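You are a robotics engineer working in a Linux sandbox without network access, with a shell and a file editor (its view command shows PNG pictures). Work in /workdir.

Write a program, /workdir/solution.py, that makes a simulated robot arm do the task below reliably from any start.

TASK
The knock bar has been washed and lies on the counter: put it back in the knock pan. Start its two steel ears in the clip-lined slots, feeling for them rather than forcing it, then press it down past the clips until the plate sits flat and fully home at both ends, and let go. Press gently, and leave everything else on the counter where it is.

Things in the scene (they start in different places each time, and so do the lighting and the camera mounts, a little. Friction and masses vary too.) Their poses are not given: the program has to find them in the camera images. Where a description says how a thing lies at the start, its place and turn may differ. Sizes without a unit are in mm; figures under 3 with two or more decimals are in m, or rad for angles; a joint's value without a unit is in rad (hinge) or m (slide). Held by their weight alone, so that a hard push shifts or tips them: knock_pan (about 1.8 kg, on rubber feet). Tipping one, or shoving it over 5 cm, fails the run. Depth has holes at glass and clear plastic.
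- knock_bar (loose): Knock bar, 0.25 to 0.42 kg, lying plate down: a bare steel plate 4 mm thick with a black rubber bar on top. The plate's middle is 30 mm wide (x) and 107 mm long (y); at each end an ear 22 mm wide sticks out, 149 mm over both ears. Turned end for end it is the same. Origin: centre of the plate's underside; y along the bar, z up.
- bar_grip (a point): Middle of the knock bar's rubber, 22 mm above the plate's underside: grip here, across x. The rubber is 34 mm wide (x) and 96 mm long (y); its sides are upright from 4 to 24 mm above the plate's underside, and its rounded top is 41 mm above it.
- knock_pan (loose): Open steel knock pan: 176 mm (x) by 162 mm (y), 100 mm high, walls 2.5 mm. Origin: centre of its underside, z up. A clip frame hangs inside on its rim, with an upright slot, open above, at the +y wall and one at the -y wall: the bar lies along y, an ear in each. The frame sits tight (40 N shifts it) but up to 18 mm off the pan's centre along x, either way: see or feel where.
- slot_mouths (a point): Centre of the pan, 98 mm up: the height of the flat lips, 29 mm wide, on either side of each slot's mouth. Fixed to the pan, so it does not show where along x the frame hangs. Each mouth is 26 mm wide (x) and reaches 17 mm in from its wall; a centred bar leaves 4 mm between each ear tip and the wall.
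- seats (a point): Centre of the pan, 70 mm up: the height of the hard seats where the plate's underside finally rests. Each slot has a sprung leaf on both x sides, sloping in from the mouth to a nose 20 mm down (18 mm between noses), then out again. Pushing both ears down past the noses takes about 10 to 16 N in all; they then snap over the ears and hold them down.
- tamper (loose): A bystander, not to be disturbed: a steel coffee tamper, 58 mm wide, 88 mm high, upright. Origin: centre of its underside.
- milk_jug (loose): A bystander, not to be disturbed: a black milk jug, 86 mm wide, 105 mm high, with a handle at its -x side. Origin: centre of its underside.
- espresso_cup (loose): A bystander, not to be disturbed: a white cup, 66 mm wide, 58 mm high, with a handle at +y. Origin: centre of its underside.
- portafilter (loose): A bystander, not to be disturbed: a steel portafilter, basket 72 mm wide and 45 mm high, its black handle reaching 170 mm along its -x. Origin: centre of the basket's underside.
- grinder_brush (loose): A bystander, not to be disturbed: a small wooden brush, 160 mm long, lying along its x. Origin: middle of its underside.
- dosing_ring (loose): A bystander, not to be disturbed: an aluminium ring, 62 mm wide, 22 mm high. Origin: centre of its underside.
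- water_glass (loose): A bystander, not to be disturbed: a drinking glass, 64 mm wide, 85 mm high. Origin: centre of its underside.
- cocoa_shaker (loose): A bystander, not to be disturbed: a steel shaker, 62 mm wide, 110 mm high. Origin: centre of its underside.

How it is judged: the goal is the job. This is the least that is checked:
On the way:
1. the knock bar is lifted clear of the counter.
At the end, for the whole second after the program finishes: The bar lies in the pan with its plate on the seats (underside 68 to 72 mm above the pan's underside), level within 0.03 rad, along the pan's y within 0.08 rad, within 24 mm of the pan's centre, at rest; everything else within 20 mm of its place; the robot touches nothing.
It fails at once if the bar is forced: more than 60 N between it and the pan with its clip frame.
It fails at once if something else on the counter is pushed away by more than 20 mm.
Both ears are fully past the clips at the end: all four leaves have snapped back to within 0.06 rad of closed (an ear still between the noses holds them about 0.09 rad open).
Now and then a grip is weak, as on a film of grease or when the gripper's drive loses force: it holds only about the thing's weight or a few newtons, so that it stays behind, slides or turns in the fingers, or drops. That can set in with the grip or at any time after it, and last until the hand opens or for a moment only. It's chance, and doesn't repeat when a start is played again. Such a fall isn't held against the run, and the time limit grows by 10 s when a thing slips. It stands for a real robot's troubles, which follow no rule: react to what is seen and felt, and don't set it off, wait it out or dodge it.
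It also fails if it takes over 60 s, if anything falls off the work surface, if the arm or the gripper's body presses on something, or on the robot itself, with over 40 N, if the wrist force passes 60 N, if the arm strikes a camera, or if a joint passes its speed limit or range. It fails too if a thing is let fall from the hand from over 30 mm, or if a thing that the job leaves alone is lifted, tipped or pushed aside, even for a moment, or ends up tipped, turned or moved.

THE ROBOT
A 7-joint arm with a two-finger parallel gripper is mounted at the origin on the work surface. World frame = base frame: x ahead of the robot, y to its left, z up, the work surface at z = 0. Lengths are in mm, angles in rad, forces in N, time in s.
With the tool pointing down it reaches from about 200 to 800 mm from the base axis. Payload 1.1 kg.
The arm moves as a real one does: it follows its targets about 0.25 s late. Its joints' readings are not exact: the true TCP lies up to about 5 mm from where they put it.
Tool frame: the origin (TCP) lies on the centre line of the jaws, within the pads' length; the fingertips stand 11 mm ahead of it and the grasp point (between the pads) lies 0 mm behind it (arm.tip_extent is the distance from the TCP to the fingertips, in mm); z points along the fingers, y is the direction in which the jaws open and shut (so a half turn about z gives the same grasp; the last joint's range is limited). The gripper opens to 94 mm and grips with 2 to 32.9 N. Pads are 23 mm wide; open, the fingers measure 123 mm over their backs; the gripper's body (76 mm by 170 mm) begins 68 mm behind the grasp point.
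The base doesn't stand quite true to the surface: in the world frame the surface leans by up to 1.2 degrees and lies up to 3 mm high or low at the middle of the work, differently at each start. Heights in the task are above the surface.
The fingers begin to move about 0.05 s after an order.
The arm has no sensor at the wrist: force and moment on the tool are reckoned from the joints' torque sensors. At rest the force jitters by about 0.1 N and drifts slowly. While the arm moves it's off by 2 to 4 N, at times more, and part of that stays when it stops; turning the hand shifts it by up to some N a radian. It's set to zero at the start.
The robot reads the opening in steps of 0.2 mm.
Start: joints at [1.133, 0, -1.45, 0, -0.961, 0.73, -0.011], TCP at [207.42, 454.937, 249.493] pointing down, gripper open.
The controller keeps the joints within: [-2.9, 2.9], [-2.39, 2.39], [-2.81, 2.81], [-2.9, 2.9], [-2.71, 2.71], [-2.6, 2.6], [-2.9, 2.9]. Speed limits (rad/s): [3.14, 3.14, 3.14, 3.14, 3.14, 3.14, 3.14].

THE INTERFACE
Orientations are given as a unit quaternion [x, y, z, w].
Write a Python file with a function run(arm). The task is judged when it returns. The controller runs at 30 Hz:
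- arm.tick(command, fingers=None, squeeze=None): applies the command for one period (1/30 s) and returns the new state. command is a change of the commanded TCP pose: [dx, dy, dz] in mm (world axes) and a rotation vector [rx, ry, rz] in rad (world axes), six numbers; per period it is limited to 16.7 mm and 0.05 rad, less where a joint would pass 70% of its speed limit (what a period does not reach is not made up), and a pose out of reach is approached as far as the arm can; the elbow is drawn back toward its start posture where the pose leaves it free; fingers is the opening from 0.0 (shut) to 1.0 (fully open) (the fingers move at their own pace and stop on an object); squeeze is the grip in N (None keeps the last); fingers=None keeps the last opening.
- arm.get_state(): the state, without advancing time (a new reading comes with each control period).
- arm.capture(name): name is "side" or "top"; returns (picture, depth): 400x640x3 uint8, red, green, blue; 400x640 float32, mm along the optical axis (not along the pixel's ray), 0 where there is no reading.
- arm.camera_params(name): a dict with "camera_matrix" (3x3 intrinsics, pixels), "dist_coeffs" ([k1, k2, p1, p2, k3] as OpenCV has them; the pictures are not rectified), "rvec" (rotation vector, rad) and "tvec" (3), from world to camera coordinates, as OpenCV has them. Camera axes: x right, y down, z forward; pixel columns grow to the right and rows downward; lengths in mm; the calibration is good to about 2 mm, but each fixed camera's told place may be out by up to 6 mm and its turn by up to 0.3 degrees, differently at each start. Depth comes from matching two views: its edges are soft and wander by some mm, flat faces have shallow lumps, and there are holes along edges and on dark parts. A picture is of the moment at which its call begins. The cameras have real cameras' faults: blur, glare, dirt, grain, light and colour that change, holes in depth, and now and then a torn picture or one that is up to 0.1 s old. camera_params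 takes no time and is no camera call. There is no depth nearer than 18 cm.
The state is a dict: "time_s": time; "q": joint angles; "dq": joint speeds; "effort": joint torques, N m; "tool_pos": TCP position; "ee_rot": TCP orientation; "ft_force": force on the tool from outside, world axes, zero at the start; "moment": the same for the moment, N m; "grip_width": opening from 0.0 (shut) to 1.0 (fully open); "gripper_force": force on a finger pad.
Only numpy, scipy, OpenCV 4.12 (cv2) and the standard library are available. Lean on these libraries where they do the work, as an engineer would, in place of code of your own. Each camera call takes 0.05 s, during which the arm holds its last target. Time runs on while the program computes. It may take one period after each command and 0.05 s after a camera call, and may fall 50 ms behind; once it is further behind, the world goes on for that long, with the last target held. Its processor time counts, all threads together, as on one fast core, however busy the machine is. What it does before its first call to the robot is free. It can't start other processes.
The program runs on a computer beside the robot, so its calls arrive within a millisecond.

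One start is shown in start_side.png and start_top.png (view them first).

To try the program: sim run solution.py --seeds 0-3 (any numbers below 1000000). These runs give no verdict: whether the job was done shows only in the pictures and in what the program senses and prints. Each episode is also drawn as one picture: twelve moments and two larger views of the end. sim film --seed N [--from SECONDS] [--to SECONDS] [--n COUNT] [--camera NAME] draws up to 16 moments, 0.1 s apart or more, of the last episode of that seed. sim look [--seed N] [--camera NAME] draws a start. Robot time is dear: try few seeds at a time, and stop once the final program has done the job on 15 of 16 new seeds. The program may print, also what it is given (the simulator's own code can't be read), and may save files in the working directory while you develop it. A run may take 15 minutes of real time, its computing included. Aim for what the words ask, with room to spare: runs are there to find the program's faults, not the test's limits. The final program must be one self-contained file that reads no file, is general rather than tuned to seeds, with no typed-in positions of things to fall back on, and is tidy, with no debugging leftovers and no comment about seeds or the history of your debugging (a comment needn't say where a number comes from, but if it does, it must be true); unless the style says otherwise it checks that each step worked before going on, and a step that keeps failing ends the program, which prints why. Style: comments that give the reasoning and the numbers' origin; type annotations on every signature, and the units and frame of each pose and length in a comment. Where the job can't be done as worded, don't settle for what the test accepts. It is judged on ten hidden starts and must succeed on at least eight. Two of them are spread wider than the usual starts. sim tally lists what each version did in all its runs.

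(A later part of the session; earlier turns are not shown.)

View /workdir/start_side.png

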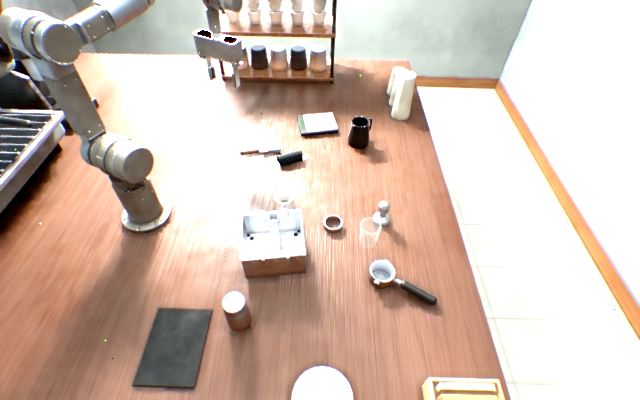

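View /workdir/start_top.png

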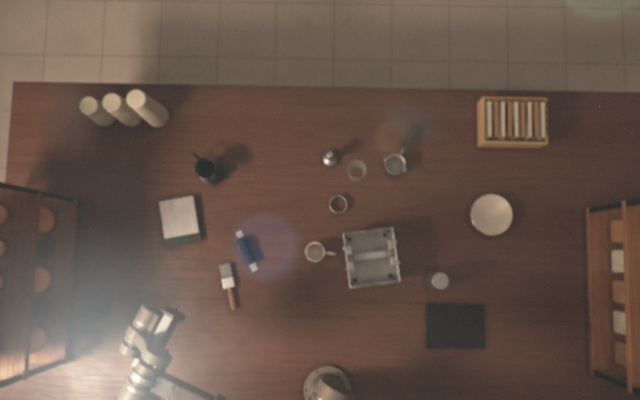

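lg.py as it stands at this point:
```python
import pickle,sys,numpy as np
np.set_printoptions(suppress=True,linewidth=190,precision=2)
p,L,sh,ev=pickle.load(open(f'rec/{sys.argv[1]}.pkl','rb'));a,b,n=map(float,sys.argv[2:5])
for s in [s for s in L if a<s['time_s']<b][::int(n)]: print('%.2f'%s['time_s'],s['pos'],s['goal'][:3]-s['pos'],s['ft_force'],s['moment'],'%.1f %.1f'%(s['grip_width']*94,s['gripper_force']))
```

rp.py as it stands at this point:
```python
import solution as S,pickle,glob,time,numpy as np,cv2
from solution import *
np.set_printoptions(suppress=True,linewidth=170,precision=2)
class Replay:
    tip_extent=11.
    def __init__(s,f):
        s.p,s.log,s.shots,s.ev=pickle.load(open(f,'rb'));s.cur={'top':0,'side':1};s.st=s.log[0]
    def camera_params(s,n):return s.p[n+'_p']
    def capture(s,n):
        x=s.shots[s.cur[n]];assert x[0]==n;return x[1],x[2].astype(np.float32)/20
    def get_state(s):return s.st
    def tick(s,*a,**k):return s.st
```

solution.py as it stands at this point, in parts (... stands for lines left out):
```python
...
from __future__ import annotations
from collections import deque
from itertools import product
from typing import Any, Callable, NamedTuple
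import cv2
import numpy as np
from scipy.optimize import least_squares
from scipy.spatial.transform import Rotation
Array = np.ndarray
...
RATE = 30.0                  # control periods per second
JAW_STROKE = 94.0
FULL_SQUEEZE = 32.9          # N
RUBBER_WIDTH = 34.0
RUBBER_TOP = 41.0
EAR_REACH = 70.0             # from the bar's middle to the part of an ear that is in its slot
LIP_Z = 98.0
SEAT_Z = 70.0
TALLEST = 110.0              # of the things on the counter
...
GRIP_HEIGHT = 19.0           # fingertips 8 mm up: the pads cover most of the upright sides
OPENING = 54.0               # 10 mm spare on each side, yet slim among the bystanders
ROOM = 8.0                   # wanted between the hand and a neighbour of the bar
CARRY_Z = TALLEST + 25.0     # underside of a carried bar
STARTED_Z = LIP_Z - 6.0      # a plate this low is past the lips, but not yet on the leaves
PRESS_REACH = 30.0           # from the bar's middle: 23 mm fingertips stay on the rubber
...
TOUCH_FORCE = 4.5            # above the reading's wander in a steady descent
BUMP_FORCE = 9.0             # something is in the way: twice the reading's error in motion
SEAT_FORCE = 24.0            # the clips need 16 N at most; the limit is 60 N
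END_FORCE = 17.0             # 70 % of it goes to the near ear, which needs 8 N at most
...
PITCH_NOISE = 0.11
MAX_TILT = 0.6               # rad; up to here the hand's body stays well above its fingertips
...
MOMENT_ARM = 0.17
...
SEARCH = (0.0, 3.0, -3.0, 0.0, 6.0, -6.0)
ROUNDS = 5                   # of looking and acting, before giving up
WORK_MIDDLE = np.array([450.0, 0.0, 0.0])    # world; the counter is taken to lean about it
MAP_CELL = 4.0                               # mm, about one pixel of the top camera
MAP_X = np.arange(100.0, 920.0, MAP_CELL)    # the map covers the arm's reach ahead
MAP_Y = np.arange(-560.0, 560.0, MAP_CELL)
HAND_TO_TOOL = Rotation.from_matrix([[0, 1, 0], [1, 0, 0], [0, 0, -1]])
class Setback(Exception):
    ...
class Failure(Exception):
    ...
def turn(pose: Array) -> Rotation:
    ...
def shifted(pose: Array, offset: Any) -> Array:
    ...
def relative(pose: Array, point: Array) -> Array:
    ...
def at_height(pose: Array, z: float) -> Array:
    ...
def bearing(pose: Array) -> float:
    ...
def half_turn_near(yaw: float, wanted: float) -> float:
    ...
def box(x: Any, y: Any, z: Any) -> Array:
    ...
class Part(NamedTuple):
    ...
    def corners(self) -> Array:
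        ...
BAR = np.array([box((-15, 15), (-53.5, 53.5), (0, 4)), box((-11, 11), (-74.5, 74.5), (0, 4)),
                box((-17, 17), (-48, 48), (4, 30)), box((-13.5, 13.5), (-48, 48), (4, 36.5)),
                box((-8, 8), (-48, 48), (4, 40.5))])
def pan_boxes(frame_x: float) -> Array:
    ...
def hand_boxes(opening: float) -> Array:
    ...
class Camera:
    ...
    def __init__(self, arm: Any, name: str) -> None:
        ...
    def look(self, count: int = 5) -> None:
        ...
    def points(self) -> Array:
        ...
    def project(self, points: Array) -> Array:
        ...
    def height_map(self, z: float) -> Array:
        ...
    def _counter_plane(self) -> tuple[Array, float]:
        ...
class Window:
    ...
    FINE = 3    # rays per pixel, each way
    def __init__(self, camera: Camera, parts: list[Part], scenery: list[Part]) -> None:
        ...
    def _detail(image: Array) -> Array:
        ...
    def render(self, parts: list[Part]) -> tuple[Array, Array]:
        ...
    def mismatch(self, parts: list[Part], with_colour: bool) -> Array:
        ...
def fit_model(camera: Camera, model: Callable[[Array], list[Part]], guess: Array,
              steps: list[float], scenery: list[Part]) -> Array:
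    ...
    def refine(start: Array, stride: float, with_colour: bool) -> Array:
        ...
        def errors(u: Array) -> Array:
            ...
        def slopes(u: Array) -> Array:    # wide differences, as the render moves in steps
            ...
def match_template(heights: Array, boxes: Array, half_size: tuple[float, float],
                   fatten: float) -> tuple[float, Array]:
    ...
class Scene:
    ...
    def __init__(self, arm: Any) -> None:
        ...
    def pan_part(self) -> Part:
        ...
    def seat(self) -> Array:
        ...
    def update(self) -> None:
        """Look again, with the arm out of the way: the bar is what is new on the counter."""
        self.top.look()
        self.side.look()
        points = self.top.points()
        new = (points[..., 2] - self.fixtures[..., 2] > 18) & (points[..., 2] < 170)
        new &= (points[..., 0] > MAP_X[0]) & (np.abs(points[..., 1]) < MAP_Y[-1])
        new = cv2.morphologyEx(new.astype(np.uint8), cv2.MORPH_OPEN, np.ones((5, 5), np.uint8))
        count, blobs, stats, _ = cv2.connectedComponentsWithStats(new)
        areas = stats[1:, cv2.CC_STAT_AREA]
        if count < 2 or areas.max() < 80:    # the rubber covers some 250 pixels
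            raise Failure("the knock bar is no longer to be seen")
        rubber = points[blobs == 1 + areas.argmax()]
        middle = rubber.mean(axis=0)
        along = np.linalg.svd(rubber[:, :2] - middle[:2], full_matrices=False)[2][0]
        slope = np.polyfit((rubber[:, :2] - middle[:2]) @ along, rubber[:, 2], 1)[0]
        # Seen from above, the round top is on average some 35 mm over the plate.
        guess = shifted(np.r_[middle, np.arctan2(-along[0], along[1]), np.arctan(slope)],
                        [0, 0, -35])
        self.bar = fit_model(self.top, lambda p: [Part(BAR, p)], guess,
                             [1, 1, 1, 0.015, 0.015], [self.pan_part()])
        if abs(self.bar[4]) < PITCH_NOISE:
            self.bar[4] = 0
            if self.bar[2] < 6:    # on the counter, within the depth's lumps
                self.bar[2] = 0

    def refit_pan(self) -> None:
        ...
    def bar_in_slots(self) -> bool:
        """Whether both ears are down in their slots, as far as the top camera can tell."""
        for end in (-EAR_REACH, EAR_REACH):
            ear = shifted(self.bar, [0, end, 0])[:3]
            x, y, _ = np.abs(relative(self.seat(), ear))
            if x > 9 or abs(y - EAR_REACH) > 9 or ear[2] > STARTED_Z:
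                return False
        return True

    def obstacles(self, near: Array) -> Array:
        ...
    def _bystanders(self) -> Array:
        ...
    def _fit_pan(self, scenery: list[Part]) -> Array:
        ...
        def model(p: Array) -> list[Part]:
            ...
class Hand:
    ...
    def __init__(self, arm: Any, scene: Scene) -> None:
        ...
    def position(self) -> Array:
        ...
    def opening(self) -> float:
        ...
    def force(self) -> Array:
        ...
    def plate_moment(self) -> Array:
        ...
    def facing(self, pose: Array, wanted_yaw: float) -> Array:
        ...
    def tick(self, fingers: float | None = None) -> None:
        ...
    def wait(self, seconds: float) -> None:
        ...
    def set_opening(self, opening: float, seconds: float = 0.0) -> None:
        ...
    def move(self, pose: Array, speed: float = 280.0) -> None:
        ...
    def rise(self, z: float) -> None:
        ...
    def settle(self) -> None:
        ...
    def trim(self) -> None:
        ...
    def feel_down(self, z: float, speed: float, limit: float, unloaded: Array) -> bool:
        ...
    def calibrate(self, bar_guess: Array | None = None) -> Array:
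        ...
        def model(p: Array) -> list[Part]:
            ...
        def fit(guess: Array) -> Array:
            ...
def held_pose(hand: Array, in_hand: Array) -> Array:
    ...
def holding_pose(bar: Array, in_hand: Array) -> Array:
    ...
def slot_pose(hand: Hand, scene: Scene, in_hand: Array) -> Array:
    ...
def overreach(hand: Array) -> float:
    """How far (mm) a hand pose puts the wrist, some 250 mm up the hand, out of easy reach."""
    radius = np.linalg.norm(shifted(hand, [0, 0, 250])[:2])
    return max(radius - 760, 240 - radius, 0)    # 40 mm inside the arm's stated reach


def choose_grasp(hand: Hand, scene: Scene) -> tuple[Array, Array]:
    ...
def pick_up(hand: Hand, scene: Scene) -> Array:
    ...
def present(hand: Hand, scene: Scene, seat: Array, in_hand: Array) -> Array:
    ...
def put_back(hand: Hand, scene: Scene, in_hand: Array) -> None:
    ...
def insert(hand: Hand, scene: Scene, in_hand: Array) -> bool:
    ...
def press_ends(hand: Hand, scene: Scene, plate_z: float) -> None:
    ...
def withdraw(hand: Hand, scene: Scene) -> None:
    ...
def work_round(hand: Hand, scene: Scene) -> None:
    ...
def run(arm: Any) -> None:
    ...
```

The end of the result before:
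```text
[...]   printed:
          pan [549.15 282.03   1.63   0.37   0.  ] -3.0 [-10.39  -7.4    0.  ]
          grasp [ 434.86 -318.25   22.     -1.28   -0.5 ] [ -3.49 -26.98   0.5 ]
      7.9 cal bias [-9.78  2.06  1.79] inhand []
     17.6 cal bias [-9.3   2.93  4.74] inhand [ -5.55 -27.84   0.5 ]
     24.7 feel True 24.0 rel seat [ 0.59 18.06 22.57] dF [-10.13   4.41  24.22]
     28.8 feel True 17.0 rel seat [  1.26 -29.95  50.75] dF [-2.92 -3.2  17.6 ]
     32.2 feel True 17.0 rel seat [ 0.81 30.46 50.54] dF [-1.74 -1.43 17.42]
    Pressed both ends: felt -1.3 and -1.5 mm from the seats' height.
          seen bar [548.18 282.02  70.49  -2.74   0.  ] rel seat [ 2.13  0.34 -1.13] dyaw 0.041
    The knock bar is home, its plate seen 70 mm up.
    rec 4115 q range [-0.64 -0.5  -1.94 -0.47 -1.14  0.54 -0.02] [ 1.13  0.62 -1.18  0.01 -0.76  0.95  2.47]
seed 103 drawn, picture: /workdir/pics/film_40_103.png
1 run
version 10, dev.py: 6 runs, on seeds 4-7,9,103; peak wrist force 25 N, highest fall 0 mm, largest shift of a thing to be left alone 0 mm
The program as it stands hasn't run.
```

```bash
cd /workdir; python3 lg.py 3647 19.8 21.5 4; cat > ed8.py <<'E'
s=open('solution.py').read()
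def R(a,b):
    global s
    assert s.count(a)==1,a
    s=s.replace(a,b)
R('''    return max(radius - 760, 240 - radius, 0)    # 40 mm inside the arm's stated reach
''','''    # Leaning 120 mm toward the base all but straightens the wrist, where it must spin fast.
    lean_in = np.linalg.norm(hand[:2]) - radius
    return max(radius - 760, 240 - radius, (lean_in - 90) / 6, 0)    # 40 mm inside the reach
''')
R('"""How far (mm) a hand pose puts the wrist, some 250 mm up the hand, out of easy reach."""','"""A penalty (about 1 per mm) for putting the wrist, some 250 mm up the hand, out of reach."""')
R('''    hand.move(grasp)''','''    hand.move(grasp)''') if False else None
open('solution.py','w').write(s)
E
python3 ed8.py; awk 'length>100' solution.py; python3 -m pyflakes solution.py 2>&1 | head -5; sim run solution.py --seeds 200-207; sim tally | tail -1
```

```text
19.81 [584.69 145.91 101.66] [-0.23  0.52 -3.77] [ 6.46 -3.38  7.93] [-1.37 -0.75  1.76] 33.7 32.9
19.94 [584.75 146.08 100.47] [-0.29  0.34 -3.91] [ 5.99 -3.3   5.23] [-1.24 -0.66  1.77] 33.7 32.9
20.07 [584.61 146.45  97.65] [-0.15 -0.02 -2.43] [ 6.43 -4.09  3.76] [-0.98 -1.    1.54] 33.7 32.9
20.21 [584.51 146.35  96.63] [-0.04  0.07 -2.74] [ 6.48 -3.85  3.01] [-0.87 -1.    1.51] 33.7 32.9
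20.34 [584.52 146.34  94.92] [-0.05  0.09 -2.37] [ 5.77 -4.2   5.04] [-1.14 -0.8   1.38] 33.7 32.9
20.48 [584.53 146.32  94.89] [-0.06  0.11 -3.67] [ 5.2  -2.9   6.62] [-1.03 -0.73  1.4 ] 33.7 32.9
20.61 [584.54 146.33  94.89] [-0.08  0.1  -5.  ] [ 4.51 -2.95  7.35] [-1.13 -0.57  1.41] 33.7 32.9
20.74 [584.65 146.44  94.14] [-0.19 -0.01 -5.58] [ 3.29 -1.69  9.9 ] [-1.21 -0.16  1.29] 33.7 32.9
20.88 [584.74 146.45  92.67] [-0.28 -0.03 -5.45] [ 3.14 -1.52  9.66] [-1.19 -0.16  1.28] 33.7 32.9
21.01 [584.78 146.46  91.26] [-0.32 -0.03 -5.37] [ 3.23 -1.69  9.65] [-1.23 -0.15  1.33] 33.7 32.9
21.14 [584.8  146.41  89.93] [-0.34  0.01 -5.37] [ 4.31 -2.    9.63] [-1.27 -0.43  1.62] 33.7 32.9
21.27 [584.82 146.38  88.6 ] [-0.36  0.05 -5.38] [ 4.82 -2.12 10.32] [-1.42 -0.41  1.72] 33.7 32.9
21.41 [584.83 146.36  87.28] [-0.37  0.06  0.32] [ 4.78 -1.13  9.98] [-1.16 -0.44  1.5 ] 33.7 32.9
seed 200: ran (31.61 s, 2.48 s of it while the program computed)
  peaks (forces smoothed over 0.04 s; joint_speed as a share of its limit): {'wrist_N': 23.74, 'joint_speed': 0.49}
  printed:
    Pressed both ends: felt +0.9 and +0.9 mm from the seats' height.
    The knock bar is home, its plate seen 65 mm up.
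seed 201: ran (34.32 s, 2.75 s of it while the program computed)
  peaks (forces smoothed over 0.04 s; joint_speed as a share of its limit): {'wrist_N': 23.99, 'joint_speed': 0.55}
  printed:
    Pressed both ends: felt -0.1 and -0.3 mm from the seats' height.
    The knock bar is home, its plate seen 71 mm up.
seed 202: ran (40.05 s, 3.52 s of it while the program computed)
  peaks (forces smoothed over 0.04 s; joint_speed as a share of its limit): {'wrist_N': 22.12, 'joint_speed': 0.55}
  printed:
    Setback at 19.8 s: the bar was not felt to reach the seats.
    Pressed both ends: felt -1.0 and -1.0 mm from the seats' height.
    The knock bar is home, its plate seen 61 mm up.
seed 203: ran (32.81 s, 2.64 s of it while the program computed)
  peaks (forces smoothed over 0.04 s; joint_speed as a share of its limit): {'wrist_N': 24.42, 'joint_speed': 0.53}
  printed:
    Pressed both ends: felt +0.2 and +0.3 mm from the seats' height.
    The knock bar is home, its plate seen 71 mm up.
seed 204: ran (32.24 s, 2.48 s of it while the program computed)
  peaks (forces smoothed over 0.04 s; joint_speed as a share of its limit): {'wrist_N': 24.5, 'joint_speed': 0.56}
  printed:
    Pressed both ends: felt +0.9 and +0.8 mm from the seats' height.
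    The knock bar is home, its plate seen 65 mm up.
seed 205: ran (33.18 s, 2.62 s of it while the program computed)
  peaks (forces smoothed over 0.04 s; joint_speed as a share of its limit): {'wrist_N': 24.44, 'joint_speed': 0.41}
  printed:
    Pressed both ends: felt -0.4 and -0.3 mm from the seats' height.
    The knock bar is home, its plate seen 68 mm up.
seed 206: ran (40.48 s, 3.51 s of it while the program computed)
  peaks (forces smoothed over 0.04 s; joint_speed as a share of its limit): {'wrist_N': 21.48, 'joint_speed': 0.51}
  printed:
    Setback at 20.1 s: the bar was not felt to reach the seats.
    Pressed both ends: felt +0.7 and +0.5 mm from the seats' height.
    The knock bar is home, its plate seen 69 mm up.
seed 207: ran (31.47 s, 2.04 s of it while the program computed)
  peaks (forces smoothed over 0.04 s; joint_speed as a share of its limit): {'wrist_N': 23.69, 'joint_speed': 0.51}
  printed:
    Pressed both ends: felt +0.2 and +0.2 mm from the seats' height.
    The knock bar is home, its plate seen 71 mm up.
seed 200 drawn, picture: /workdir/pics/film_48_200.png
seed 201 drawn, picture: /workdir/pics/film_48_201.png
seed 202 drawn, picture: /workdir/pics/film_48_202.png
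seed 203 drawn, picture: /workdir/pics/film_48_203.png
seed 204 drawn, picture: /workdir/pics/film_48_204.png
seed 205 drawn, picture: /workdir/pics/film_48_205.png
seed 206 drawn, picture: /workdir/pics/film_48_206.png
seed 207 drawn, picture: /workdir/pics/film_48_207.png
8 run
version 11, solution.py as it stands: 8 runs, on seeds 200-207; peak wrist force 24 N, highest fall 0 mm, largest shift of a thing to be left alone 0 mm
```

View /workdir/pics/film_48_202.png

```bash
cd /workdir; cat > t13.py <<'E'
from rp import *
for f in sorted(glob.glob('rec/*.pkl')):
    a=Replay(f);sc=Scene(a);k=[k for k,s in enumerate(a.shots) if s[0]=='top'][-1];a.cur={'top':k,'side':k+1};sc.update();b=sc.bar.copy()
    w=Window(sc.top,[Part(BAR,b)],[sc.pan_part()]);zs=np.arange(55,85,.5);e=[np.sqrt(1+w.mismatch([Part(BAR,at_height(b,z))],False)**2).sum() for z in zs]
    s=fit_model(sc.side,lambda p:[Part(BAR,p)],b,[1,1,1,.015,.015],[sc.pan_part()])
    print(f,'top',b[2].round(1),'top depth only',zs[np.argmin(e)],'side',relative(sc.seat(),s[:3]),s[4].round(3),round(half_turn_near(s[3],sc.pan[3])-sc.pan[3],3))
E
OMP_NUM_THREADS=1 python3 t13.py
```

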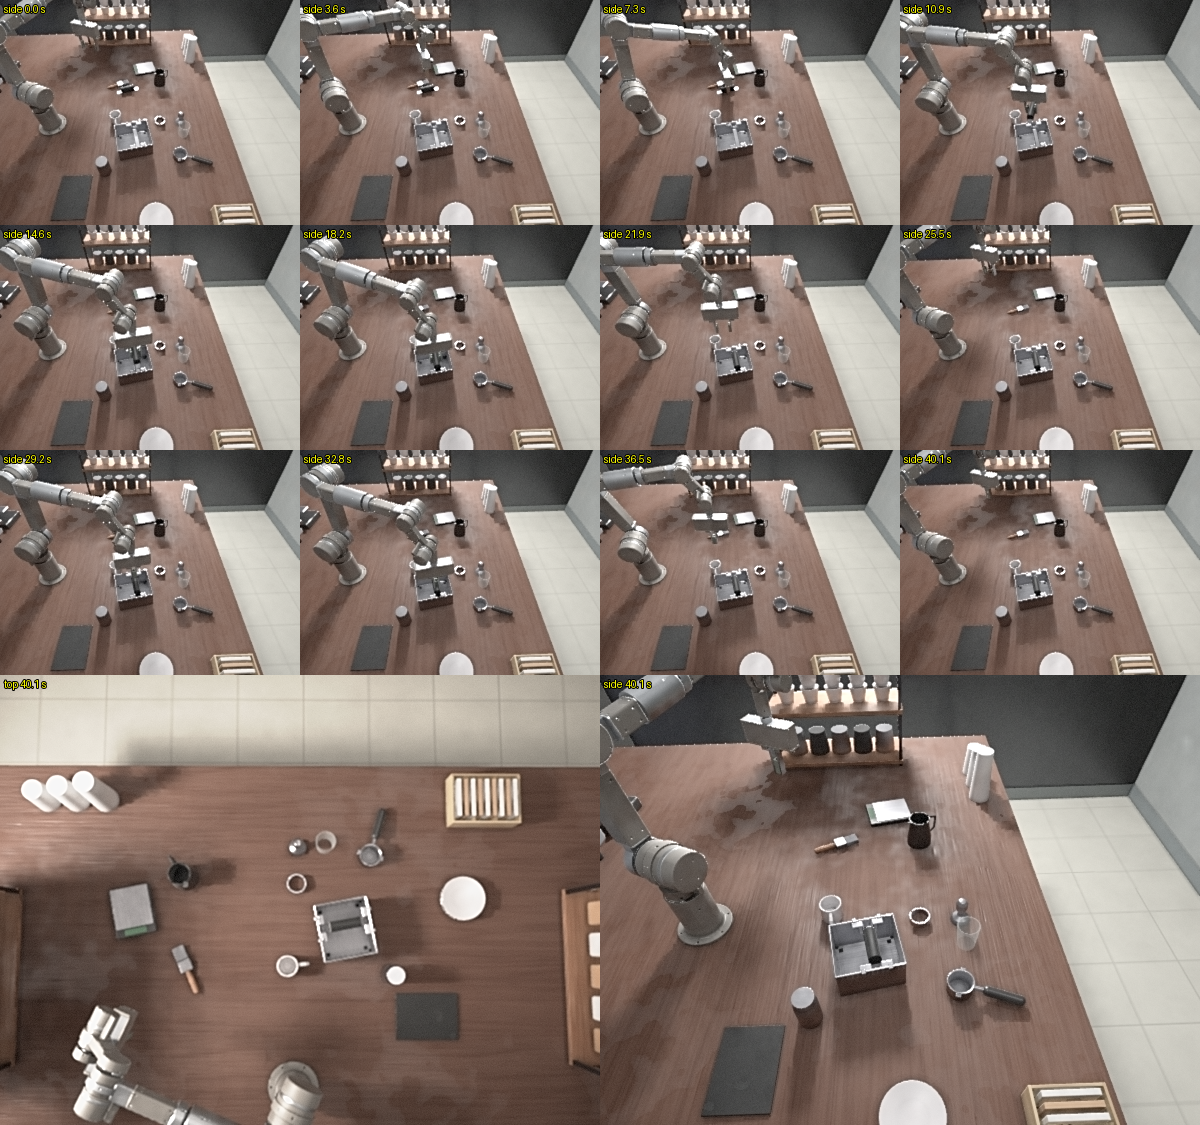

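```text
rec/11261.pkl top 68.1 top depth only 68.0 side [ 0.3  -1.38 -0.54] -0.013 0.012
rec/13030.pkl top 68.4 top depth only 69.0 side [ 2.76 -0.03 -0.83] -0.001 -0.005
rec/23932.pkl top 67.4 top depth only 68.0 side [ 2.14 -4.61  0.71] -0.0 0.005
rec/28277.pkl top 67.1 top depth only 68.0 side [ 1.09 -0.93 -0.81] 0.01 0.009
rec/3219.pkl top 67.7 top depth only 70.0 side [-0.14  1.05  0.19] -0.001 0.009
rec/3647.pkl top 69.2 top depth only 69.5 side [ 0.99 -1.42  0.15] 0.029 0.019
rec/37341.pkl top 66.5 top depth only 66.5 side [18.8   4.32 -3.84] -0.141 0.237
rec/4115.pkl top 70.7 top depth only 70.5 side [0.76 0.79 0.44] -0.004 0.024
rec/4952.pkl top 70.2 top depth only 70.5 side [0.18 3.55 0.33] 0.033 -0.012
rec/6874.pkl top 68.8 top depth only 69.5 side [ 0.1  -2.02 -0.09] 0.038 -0.011
rec/9517.pkl top 69.8 top depth only 71.0 side [-0.82  1.22 -0.29] 0.023 0.023
```

```bash
cd /workdir; cat > ed9.py <<'E'
s=open('solution.py').read()
def R(a,b):
    global s
    assert s.count(a)==1,a
    s=s.replace(a,b)
R('''        self.bar = fit_model(self.top, lambda p: [Part(BAR, p)], guess,
                             [1, 1, 1, 0.015, 0.015], [self.pan_part()])
''','''        # The side camera judges height better, and nothing hides a bar up at the pan's rim.
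        self.bar = guess
        for camera in (self.top, self.side) if guess[2] > SEAT_Z - 20 else (self.top,):
            self.bar = fit_model(camera, lambda p: [Part(BAR, p)], self.bar,
                                 [1, 1, 1, 0.015, 0.015], [self.pan_part()])
''')
R("as far as the top camera can tell","as far as the cameras can tell")
R("if x > 9 or abs(y - EAR_REACH) > 9 or","if x > 9 or abs(y - EAR_REACH) > 12 or")
open('solution.py','w').write(s)
E
python3 ed9.py; sed -n '355,500p' solution.py; sim run solution.py --seeds 300-307
```

```text
    grid = np.dstack(np.meshgrid(*[np.arange(-radius, radius + 1) * MAP_CELL] * 2))
    matches = []
    for yaw in np.radians(np.arange(-90, 90, 5)):
        local = grid @ Rotation.from_euler("z", yaw).as_matrix()[:2, :2]
        template = np.zeros(grid.shape[:2], np.float32)
        for low, high in boxes:
            inside = ((local > low[:2] - fatten) & (local < high[:2] + fatten)).all(axis=2)
            template[inside] = np.maximum(template[inside], high[2])
        mask = (np.abs(local) < half_size).all(axis=2).astype(np.float32)
        template = cv2.GaussianBlur(template, (0, 0), 1) * mask
        # The masked sum of squared differences, expanded into two correlations.
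        squares = (cv2.matchTemplate(heights ** 2, mask, cv2.TM_CCORR)
                   - 2 * cv2.matchTemplate(heights, template, cv2.TM_CCORR))
        least, _, (column, row), _ = cv2.minMaxLoc(squares)
        pose = np.array([MAP_X[column + radius], MAP_Y[row + radius], 0, yaw, 0])
        matches.append((1 + least / (template ** 2).sum(), pose))
    return min(matches, key=lambda match: match[0])


class Scene:
    """Where the pan, its slots and the bar are (poses in the counter frame)."""

    def __init__(self, arm: Any) -> None:
        self.top, self.side = Camera(arm, "top"), Camera(arm, "side")
        rim_map = self.top.height_map(85.0)
        misfit, self.pan, self.frame_x = min(
            ((*match_template(rim_map, pan_boxes(x), (96, 89), 2.0), x) for x in (-12., 0., 12.)),
            key=lambda match: match[0])
        if misfit > 0.4:
            raise Failure("the knock pan is not to be seen")
        # From the top camera's idea of x, y to the side camera's (mm).
        self.disagreement = self._fit_pan([])

        # The bare margin round the template tells the bar from the portafilter's handle.
        misfit, guess = match_template(self.top.height_map(30.0), BAR, (30, 76), 0.0)
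        if misfit > 0.2:    # the bar scored 0.05 at worst, other things 0.25 at best
            raise Failure("the knock bar is not to be seen")
        found = fit_model(self.top, lambda p: [Part(BAR, np.r_[p, 0])], guess[:4],
                          [1, 1, 1, 0.015], [self.pan_part()])
        self.bar = np.r_[found[:2], 0, found[3], 0]

        # The counter without the bar, to find the bar again wherever it ends up.
        points = self.top.points()
        on_bar = np.abs(relative(self.bar, points.reshape(-1, 3))) < [28, 62, 55]
        points[on_bar.all(axis=1).reshape(points.shape[:2]), 2] = 0
        self.fixtures = points
        self.bystanders = self._bystanders()

    def pan_part(self) -> Part:
        """The pan's model where it stands."""
        return Part(pan_boxes(self.frame_x), self.pan)

    def seat(self) -> Array:
        """The pose of the bar when it is home."""
        return shifted(self.pan, [self.frame_x, 0, SEAT_Z])

    def update(self) -> None:
        """Look again, with the arm out of the way: the bar is what is new on the counter."""
        self.top.look()
        self.side.look()
        points = self.top.points()
        new = (points[..., 2] - self.fixtures[..., 2] > 18) & (points[..., 2] < 170)
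        new &= (points[..., 0] > MAP_X[0]) & (np.abs(points[..., 1]) < MAP_Y[-1])
        new = cv2.morphologyEx(new.astype(np.uint8), cv2.MORPH_OPEN, np.ones((5, 5), np.uint8))
        count, blobs, stats, _ = cv2.connectedComponentsWithStats(new)
        areas = stats[1:, cv2.CC_STAT_AREA]
        if count < 2 or areas.max() < 80:    # the rubber covers some 250 pixels
            raise Failure("the knock bar is no longer to be seen")
        rubber = points[blobs == 1 + areas.argmax()]
        middle = rubber.mean(axis=0)
        along = np.linalg.svd(rubber[:, :2] - middle[:2], full_matrices=False)[2][0]
        slope = np.polyfit((rubber[:, :2] - middle[:2]) @ along, rubber[:, 2], 1)[0]
        # Seen from above, the round top is on average some 35 mm over the plate.
        guess = shifted(np.r_[middle, np.arctan2(-along[0], along[1]), np.arctan(slope)],
                        [0, 0, -35])
        # The side camera judges height better, and nothing hides a bar up at the pan's rim.
        self.bar = guess
        for camera in (self.top, self.side) if guess[2] > SEAT_Z - 20 else (self.top,):
            self.bar = fit_model(camera, lambda p: [Part(BAR, p)], self.bar,
                                 [1, 1, 1, 0.015, 0.015], [self.pan_part()])
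        if abs(self.bar[4]) < PITCH_NOISE:
            self.bar[4] = 0
            if self.bar[2] < 6:    # on the counter, within the depth's lumps
                self.bar[2] = 0

    def refit_pan(self) -> None:
        """Measure the pan anew in the latest pictures, in case it has been nudged."""
        self._fit_pan([Part(BAR, self.bar)])

    def bar_in_slots(self) -> bool:
        """Whether both ears are down in their slots, as far as the cameras can tell."""
        for end in (-EAR_REACH, EAR_REACH):
            ear = shifted(self.bar, [0, end, 0])[:3]
            x, y, _ = np.abs(relative(self.seat(), ear))
            if x > 9 or abs(y - EAR_REACH) > 12 or ear[2] > STARTED_Z:
                return False
        return True

    def obstacles(self, near: Array) -> Array:
        """Points (counter frame, mm) that fill the pan's walls and the things near a place."""
        t = np.linspace(-1, 1, 45)
        one = np.ones_like(t)
        rim = np.c_[90 * np.r_[t, t, one, -one], 85 * np.r_[one, -one, t, t], np.full(180, 104.0)]
        tops = np.vstack([self.bystanders, turn(self.pan).apply(rim) + self.pan[:3]])
        tops = tops[np.linalg.norm(tops[:, :2] - near[:2], axis=1) < 150]
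        columns = np.vstack([tops - [0, 0, drop] for drop in np.arange(0, TALLEST, 10)])
        return columns[columns[:, 2] > 0]

    def _bystanders(self) -> Array:
        """The tops of all things but the bar and the pan (points, counter frame, mm)."""
        points = self.fixtures.copy()
        # A wide hole in the depth may be glass: put it at half the greatest height.
        holes = np.isnan(points[..., 2]).astype(np.uint8)
        holes = cv2.morphologyEx(holes, cv2.MORPH_OPEN, np.ones((3, 3), np.uint8)) > 0
        rays = self.top.rays[holes]
        points[holes] = self.top.eye + rays * (TALLEST / 2 - self.top.eye[2]) / rays[:, 2:]
        raised = (points[..., 2] > 10).astype(np.uint8)    # lower, or alone: depth noise
        points = points[cv2.morphologyEx(raised, cv2.MORPH_OPEN, np.ones((3, 3), np.uint8)) > 0]
        on_bar = (np.abs(relative(self.bar, points)[:, :2]) < [28, 80]).all(axis=1)
        on_pan = (np.abs(relative(self.pan, points)[:, :2]) < [105, 100]).all(axis=1)
        points = points[~on_bar & ~on_pan & (points[:, 2] < TALLEST + 30)]
        # Blur shows the edge of a tall thing at half its height, and thin walls low too.
        points[points[:, 2] > TALLEST / 2 - 5, 2] = TALLEST
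        return points

    def _fit_pan(self, scenery: list[Part]) -> Array:
        """Fit the pan in both cameras, and shift the top one (by the mm returned) to agree."""
        def model(p: Array) -> list[Part]:
            return [Part(pan_boxes(p[4]), np.r_[p[:4], 0])]

        steps = [1, 1, 1, 0.01, 1]
        top = fit_model(self.top, model, np.r_[self.pan[:4], self.frame_x], steps, scenery)
        side = fit_model(self.side, model, np.r_[top[:2], 0, top[3:]], steps, scenery)
        shift = np.r_[side[:2] - top[:2], 0]
        if np.linalg.norm(shift) > 35 or abs(side[3] - top[3]) > 0.06:
            raise Failure("the two cameras disagree about the knock pan")
        self.top.eye = self.top.eye + shift
        self.pan = np.r_[side[:3], (side[3] + top[3]) / 2, 0]
        self.frame_x = (side[4] + top[4]) / 2
        return shift


# ------------------------------------------------------------------------------------ arm

class Hand:
    """Moves the hand by poses in the counter frame, and watches the grip meanwhile."""
seed 300: ran (31.72 s, 2.49 s of it while the program computed)
  peaks (forces smoothed over 0.04 s; joint_speed as a share of its limit): {'wrist_N': 22.13, 'joint_speed': 0.52}
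  printed:
    Pressed both ends: felt -1.4 and -1.3 mm from the seats' height.
    The knock bar is home, its plate seen 70 mm up.
seed 301: ran (34.52 s, 2.65 s of it while the program computed)
  peaks (forces smoothed over 0.04 s; joint_speed as a share of its limit): {'wrist_N': 22.41, 'joint_speed': 0.47}
  printed:
    Pressed both ends: felt -1.3 and -1.4 mm from the seats' height.
    The knock bar is home, its plate seen 70 mm up.
seed 302: ran (31.47 s, 2.88 s of it while the program computed)
  peaks (forces smoothed over 0.04 s; joint_speed as a share of its limit): {'wrist_N': 23.8, 'joint_speed': 0.47}
  printed:
    Pressed both ends: felt +0.3 and +0.2 mm from the seats' height.
    The knock bar is home, its plate seen 68 mm up.
seed 303: ran (32.69 s, 2.19 s of it while the program computed)
  peaks (forces smoothed over 0.04 s; joint_speed as a share of its limit): {'wrist_N': 22.35, 'joint_speed': 0.46}
  printed:
    Pressed both ends: felt -0.0 and -0.0 mm from the seats' height.
    The knock bar is home, its plate seen 70 mm up.
seed 304: ran (31.96 s, 2.36 s of it while the program computed)
  peaks (forces smoothed over 0.04 s; joint_speed as a share of its limit): {'wrist_N': 22.71, 'joint_speed': 0.53}
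  printed:
    Pressed both ends: felt +0.4 and -0.2 mm from the seats' height.
    The knock bar is home, its plate seen 71 mm up.
seed 305: ran (32.24 s, 1.91 s of it while the program computed)
  peaks (forces smoothed over 0.04 s; joint_speed as a share of its limit): {'wrist_N': 27.54, 'joint_speed': 0.41}
  printed:
    Pressed both ends: felt -0.6 and -0.4 mm from the seats' height.
    The knock bar is home, its plate seen 72 mm up.
seed 306: ran (34.69 s, 2.83 s of it while the program computed)
  peaks (forces smoothed over 0.04 s; joint_speed as a share of its limit): {'wrist_N': 26.23, 'joint_speed': 0.44}
  printed:
    Pressed both ends: felt -1.0 and -0.9 mm from the seats' height.
    The knock bar is home, its plate seen 71 mm up.
seed 307: ran (31.5 s, 2.67 s of it while the program computed)
  peaks (forces smoothed over 0.04 s; joint_speed as a share of its limit): {'wrist_N': 25.88, 'joint_speed': 0.55}
  printed:
    Pressed both ends: felt +2.2 and +2.3 mm from the seats' height.
    The knock bar is home, its plate seen 71 mm up.
seed 300 drawn, picture: /workdir/pics/film_56_300.png
seed 301 drawn, picture: /workdir/pics/film_56_301.png
seed 302 drawn, picture: /workdir/pics/film_56_302.png
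seed 303 drawn, picture: /workdir/pics/film_56_303.png
seed 304 drawn, picture: /workdir/pics/film_56_304.png
seed 305 drawn, picture: /workdir/pics/film_56_305.png
seed 306 drawn, picture: /workdir/pics/film_56_306.png
seed 307 drawn, picture: /workdir/pics/film_56_307.png
8 run
```

```bash
cd /workdir; sim run solution.py --seeds 308-315 | grep -v drawn; sim tally | tail -1; python3 - <<'E'
import cv2,glob,numpy as np
ims=[]
for s in range(300,316):
    im=cv2.imread(glob.glob(f'/workdir/pics/film_*_{s}.png')[0])[675:,600:][110:390,130:470];im=cv2.resize(im,None,fx=1.4,fy=1.4,interpolation=2);cv2.putText(im,str(s),(5,25),0,.8,(0,255,255),2);ims.append(im)
cv2.imwrite('/workdir/pics/a.png',np.vstack([np.hstack(ims[i:i+4]) for i in range(0,16,4)]))
E
```

View /workdir/pics/a.png

```text
seed 308: ran (32.02 s, 2.28 s of it while the program computed)
  peaks (forces smoothed over 0.04 s; joint_speed as a share of its limit): {'wrist_N': 23.28, 'joint_speed': 0.48}
  printed:
    Pressed both ends: felt +0.5 and +0.4 mm from the seats' height.
    The knock bar is home, its plate seen 69 mm up.
seed 309: ran (34.35 s, 2.22 s of it while the program computed)
  peaks (forces smoothed over 0.04 s; joint_speed as a share of its limit): {'wrist_N': 25.52, 'joint_speed': 0.54}
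  printed:
    Pressed both ends: felt +0.3 and +0.0 mm from the seats' height.
    The knock bar is home, its plate seen 70 mm up.
seed 310: ran (32.62 s, 2.66 s of it while the program computed)
  peaks (forces smoothed over 0.04 s; joint_speed as a share of its limit): {'wrist_N': 25.5, 'joint_speed': 0.46}
  printed:
    Pressed both ends: felt -0.4 and -0.5 mm from the seats' height.
    The knock bar is home, its plate seen 69 mm up.
seed 311: ran (32.33 s, 3.1 s of it while the program computed)
  peaks (forces smoothed over 0.04 s; joint_speed as a share of its limit): {'wrist_N': 24.59, 'joint_speed': 0.53}
  printed:
    Pressed both ends: felt -0.3 and -0.4 mm from the seats' height.
    The knock bar is home, its plate seen 69 mm up.
seed 312: ran (33.22 s, 3.35 s of it while the program computed)
  peaks (forces smoothed over 0.04 s; joint_speed as a share of its limit): {'wrist_N': 25.1, 'joint_speed': 0.33}
  printed:
    Pressed both ends: felt +1.3 and +1.1 mm from the seats' height.
    The knock bar is home, its plate seen 70 mm up.
seed 313: ran (39.32 s, 3.62 s of it while the program computed)
  peaks (forces smoothed over 0.04 s; joint_speed as a share of its limit): {'wrist_N': 21.68, 'joint_speed': 0.55}
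  printed:
    Setback at 19.1 s: the bar was not felt to reach the seats.
    Pressed both ends: felt +0.2 and +0.2 mm from the seats' height.
    The knock bar is home, its plate seen 69 mm up.
seed 314: ran (35.09 s, 2.26 s of it while the program computed)
  peaks (forces smoothed over 0.04 s; joint_speed as a share of its limit): {'wrist_N': 23.59, 'joint_speed': 0.44}
  printed:
    Pressed both ends: felt -0.6 and -0.5 mm from the seats' height.
    The knock bar is home, its plate seen 70 mm up.
seed 315: ran (32.74 s, 3.11 s of it while the program computed)
  peaks (forces smoothed over 0.04 s; joint_speed as a share of its limit): {'wrist_N': 22.52, 'joint_speed': 0.48}
  printed:
    Pressed both ends: felt +0.8 and +0.8 mm from the seats' height.
    The knock bar is home, its plate seen 70 mm up.
8 run
version 12, solution.py as it stands: 16 runs, on seeds 300-315; peak wrist force 28 N, highest fall 0 mm, largest shift of a thing to be left alone 0 mm
```

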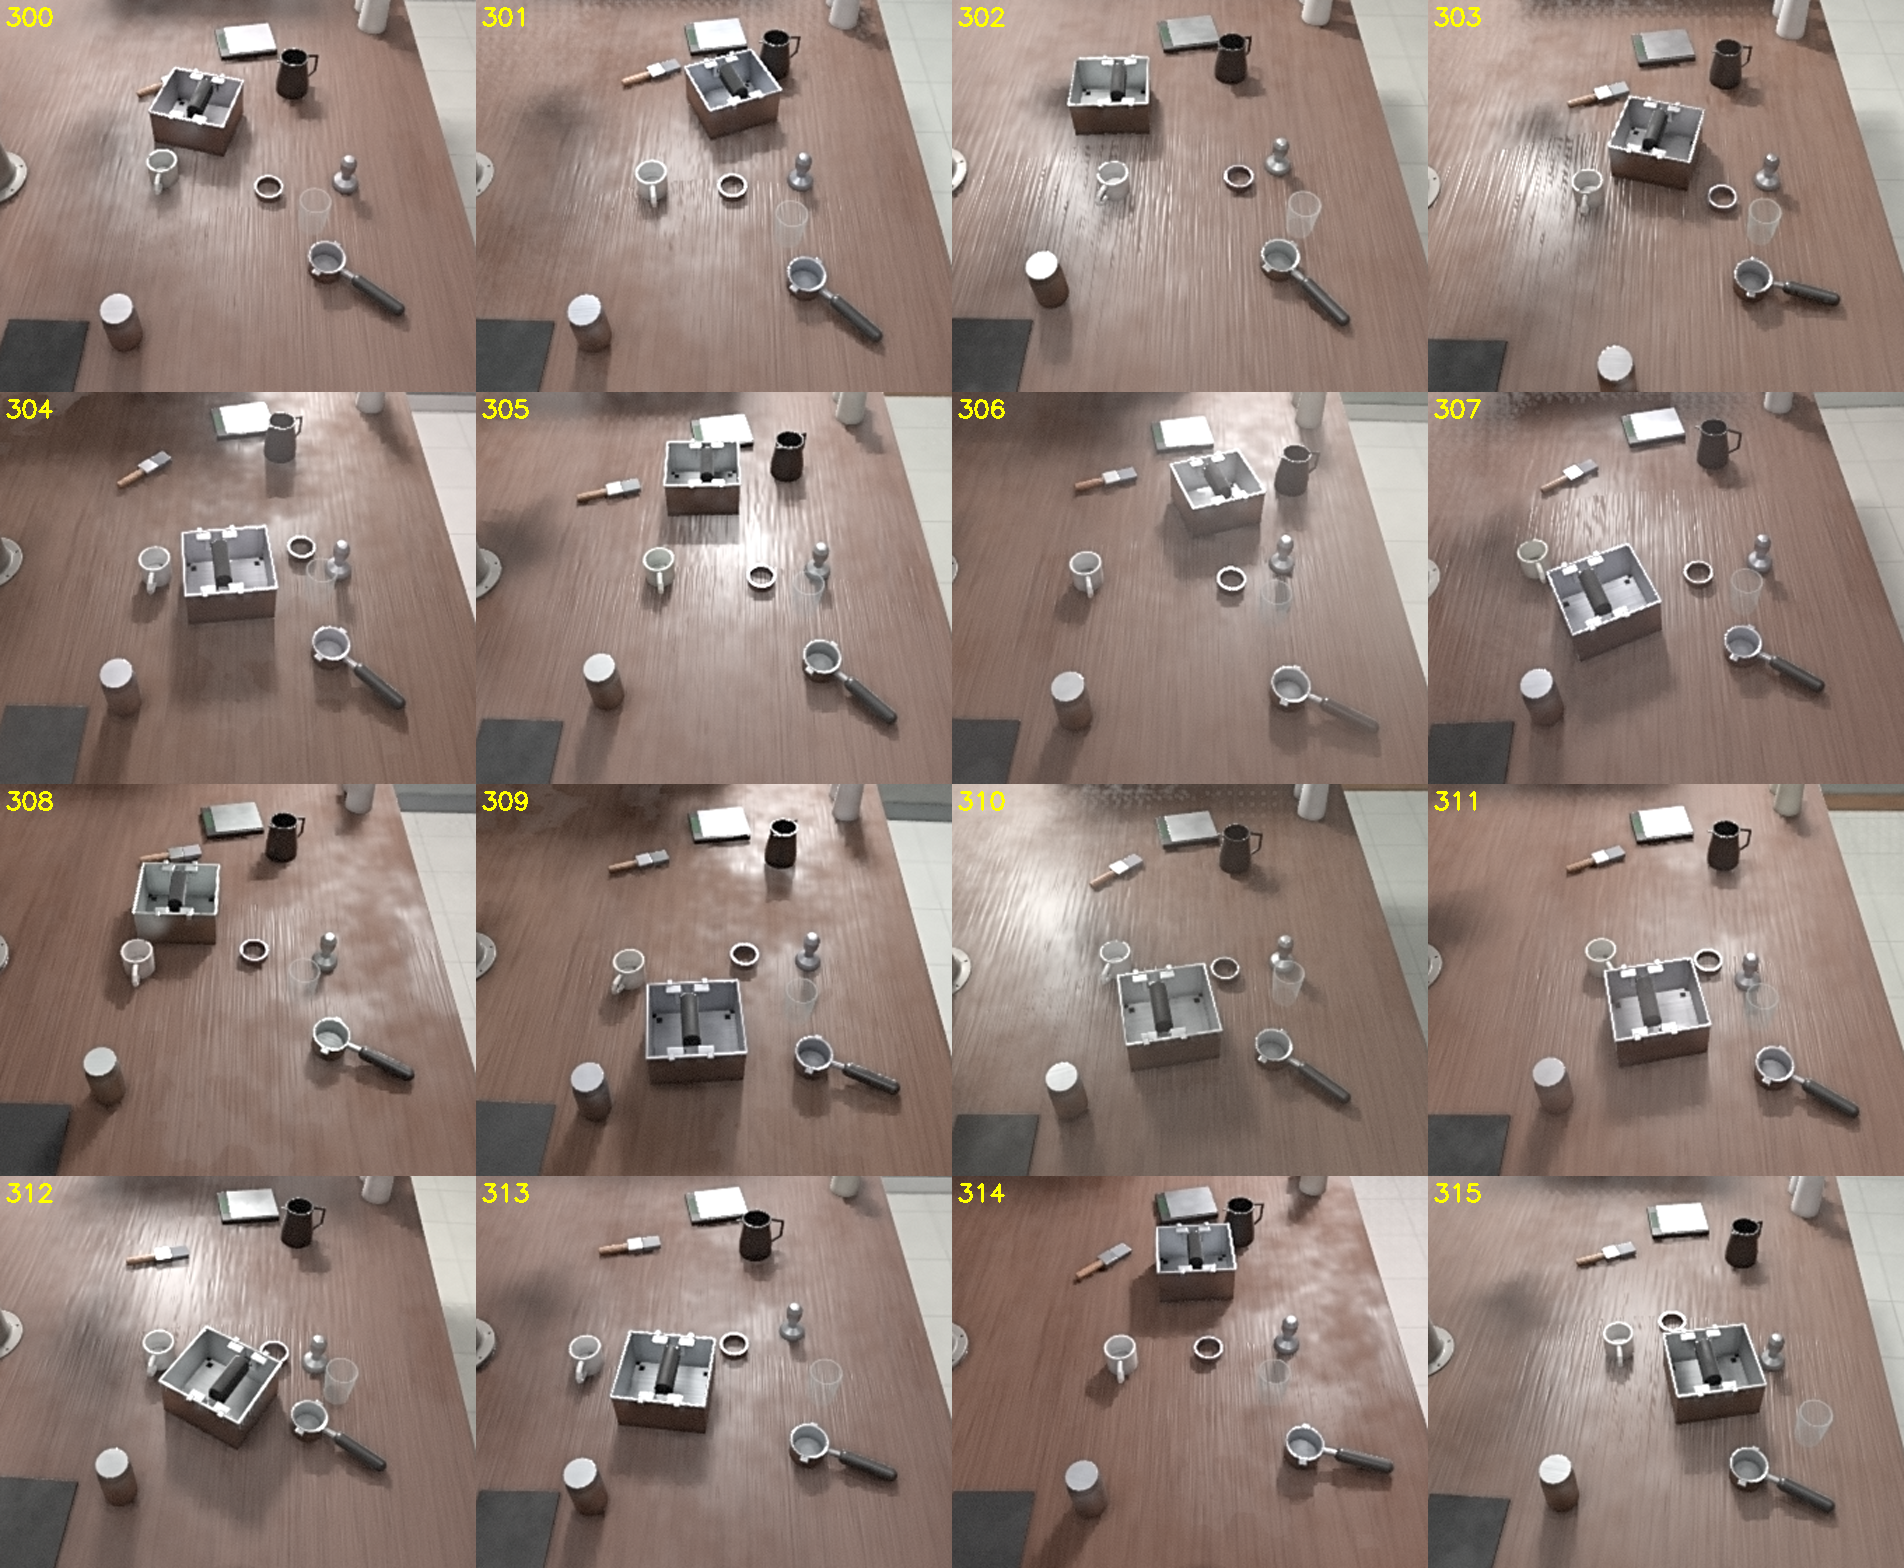

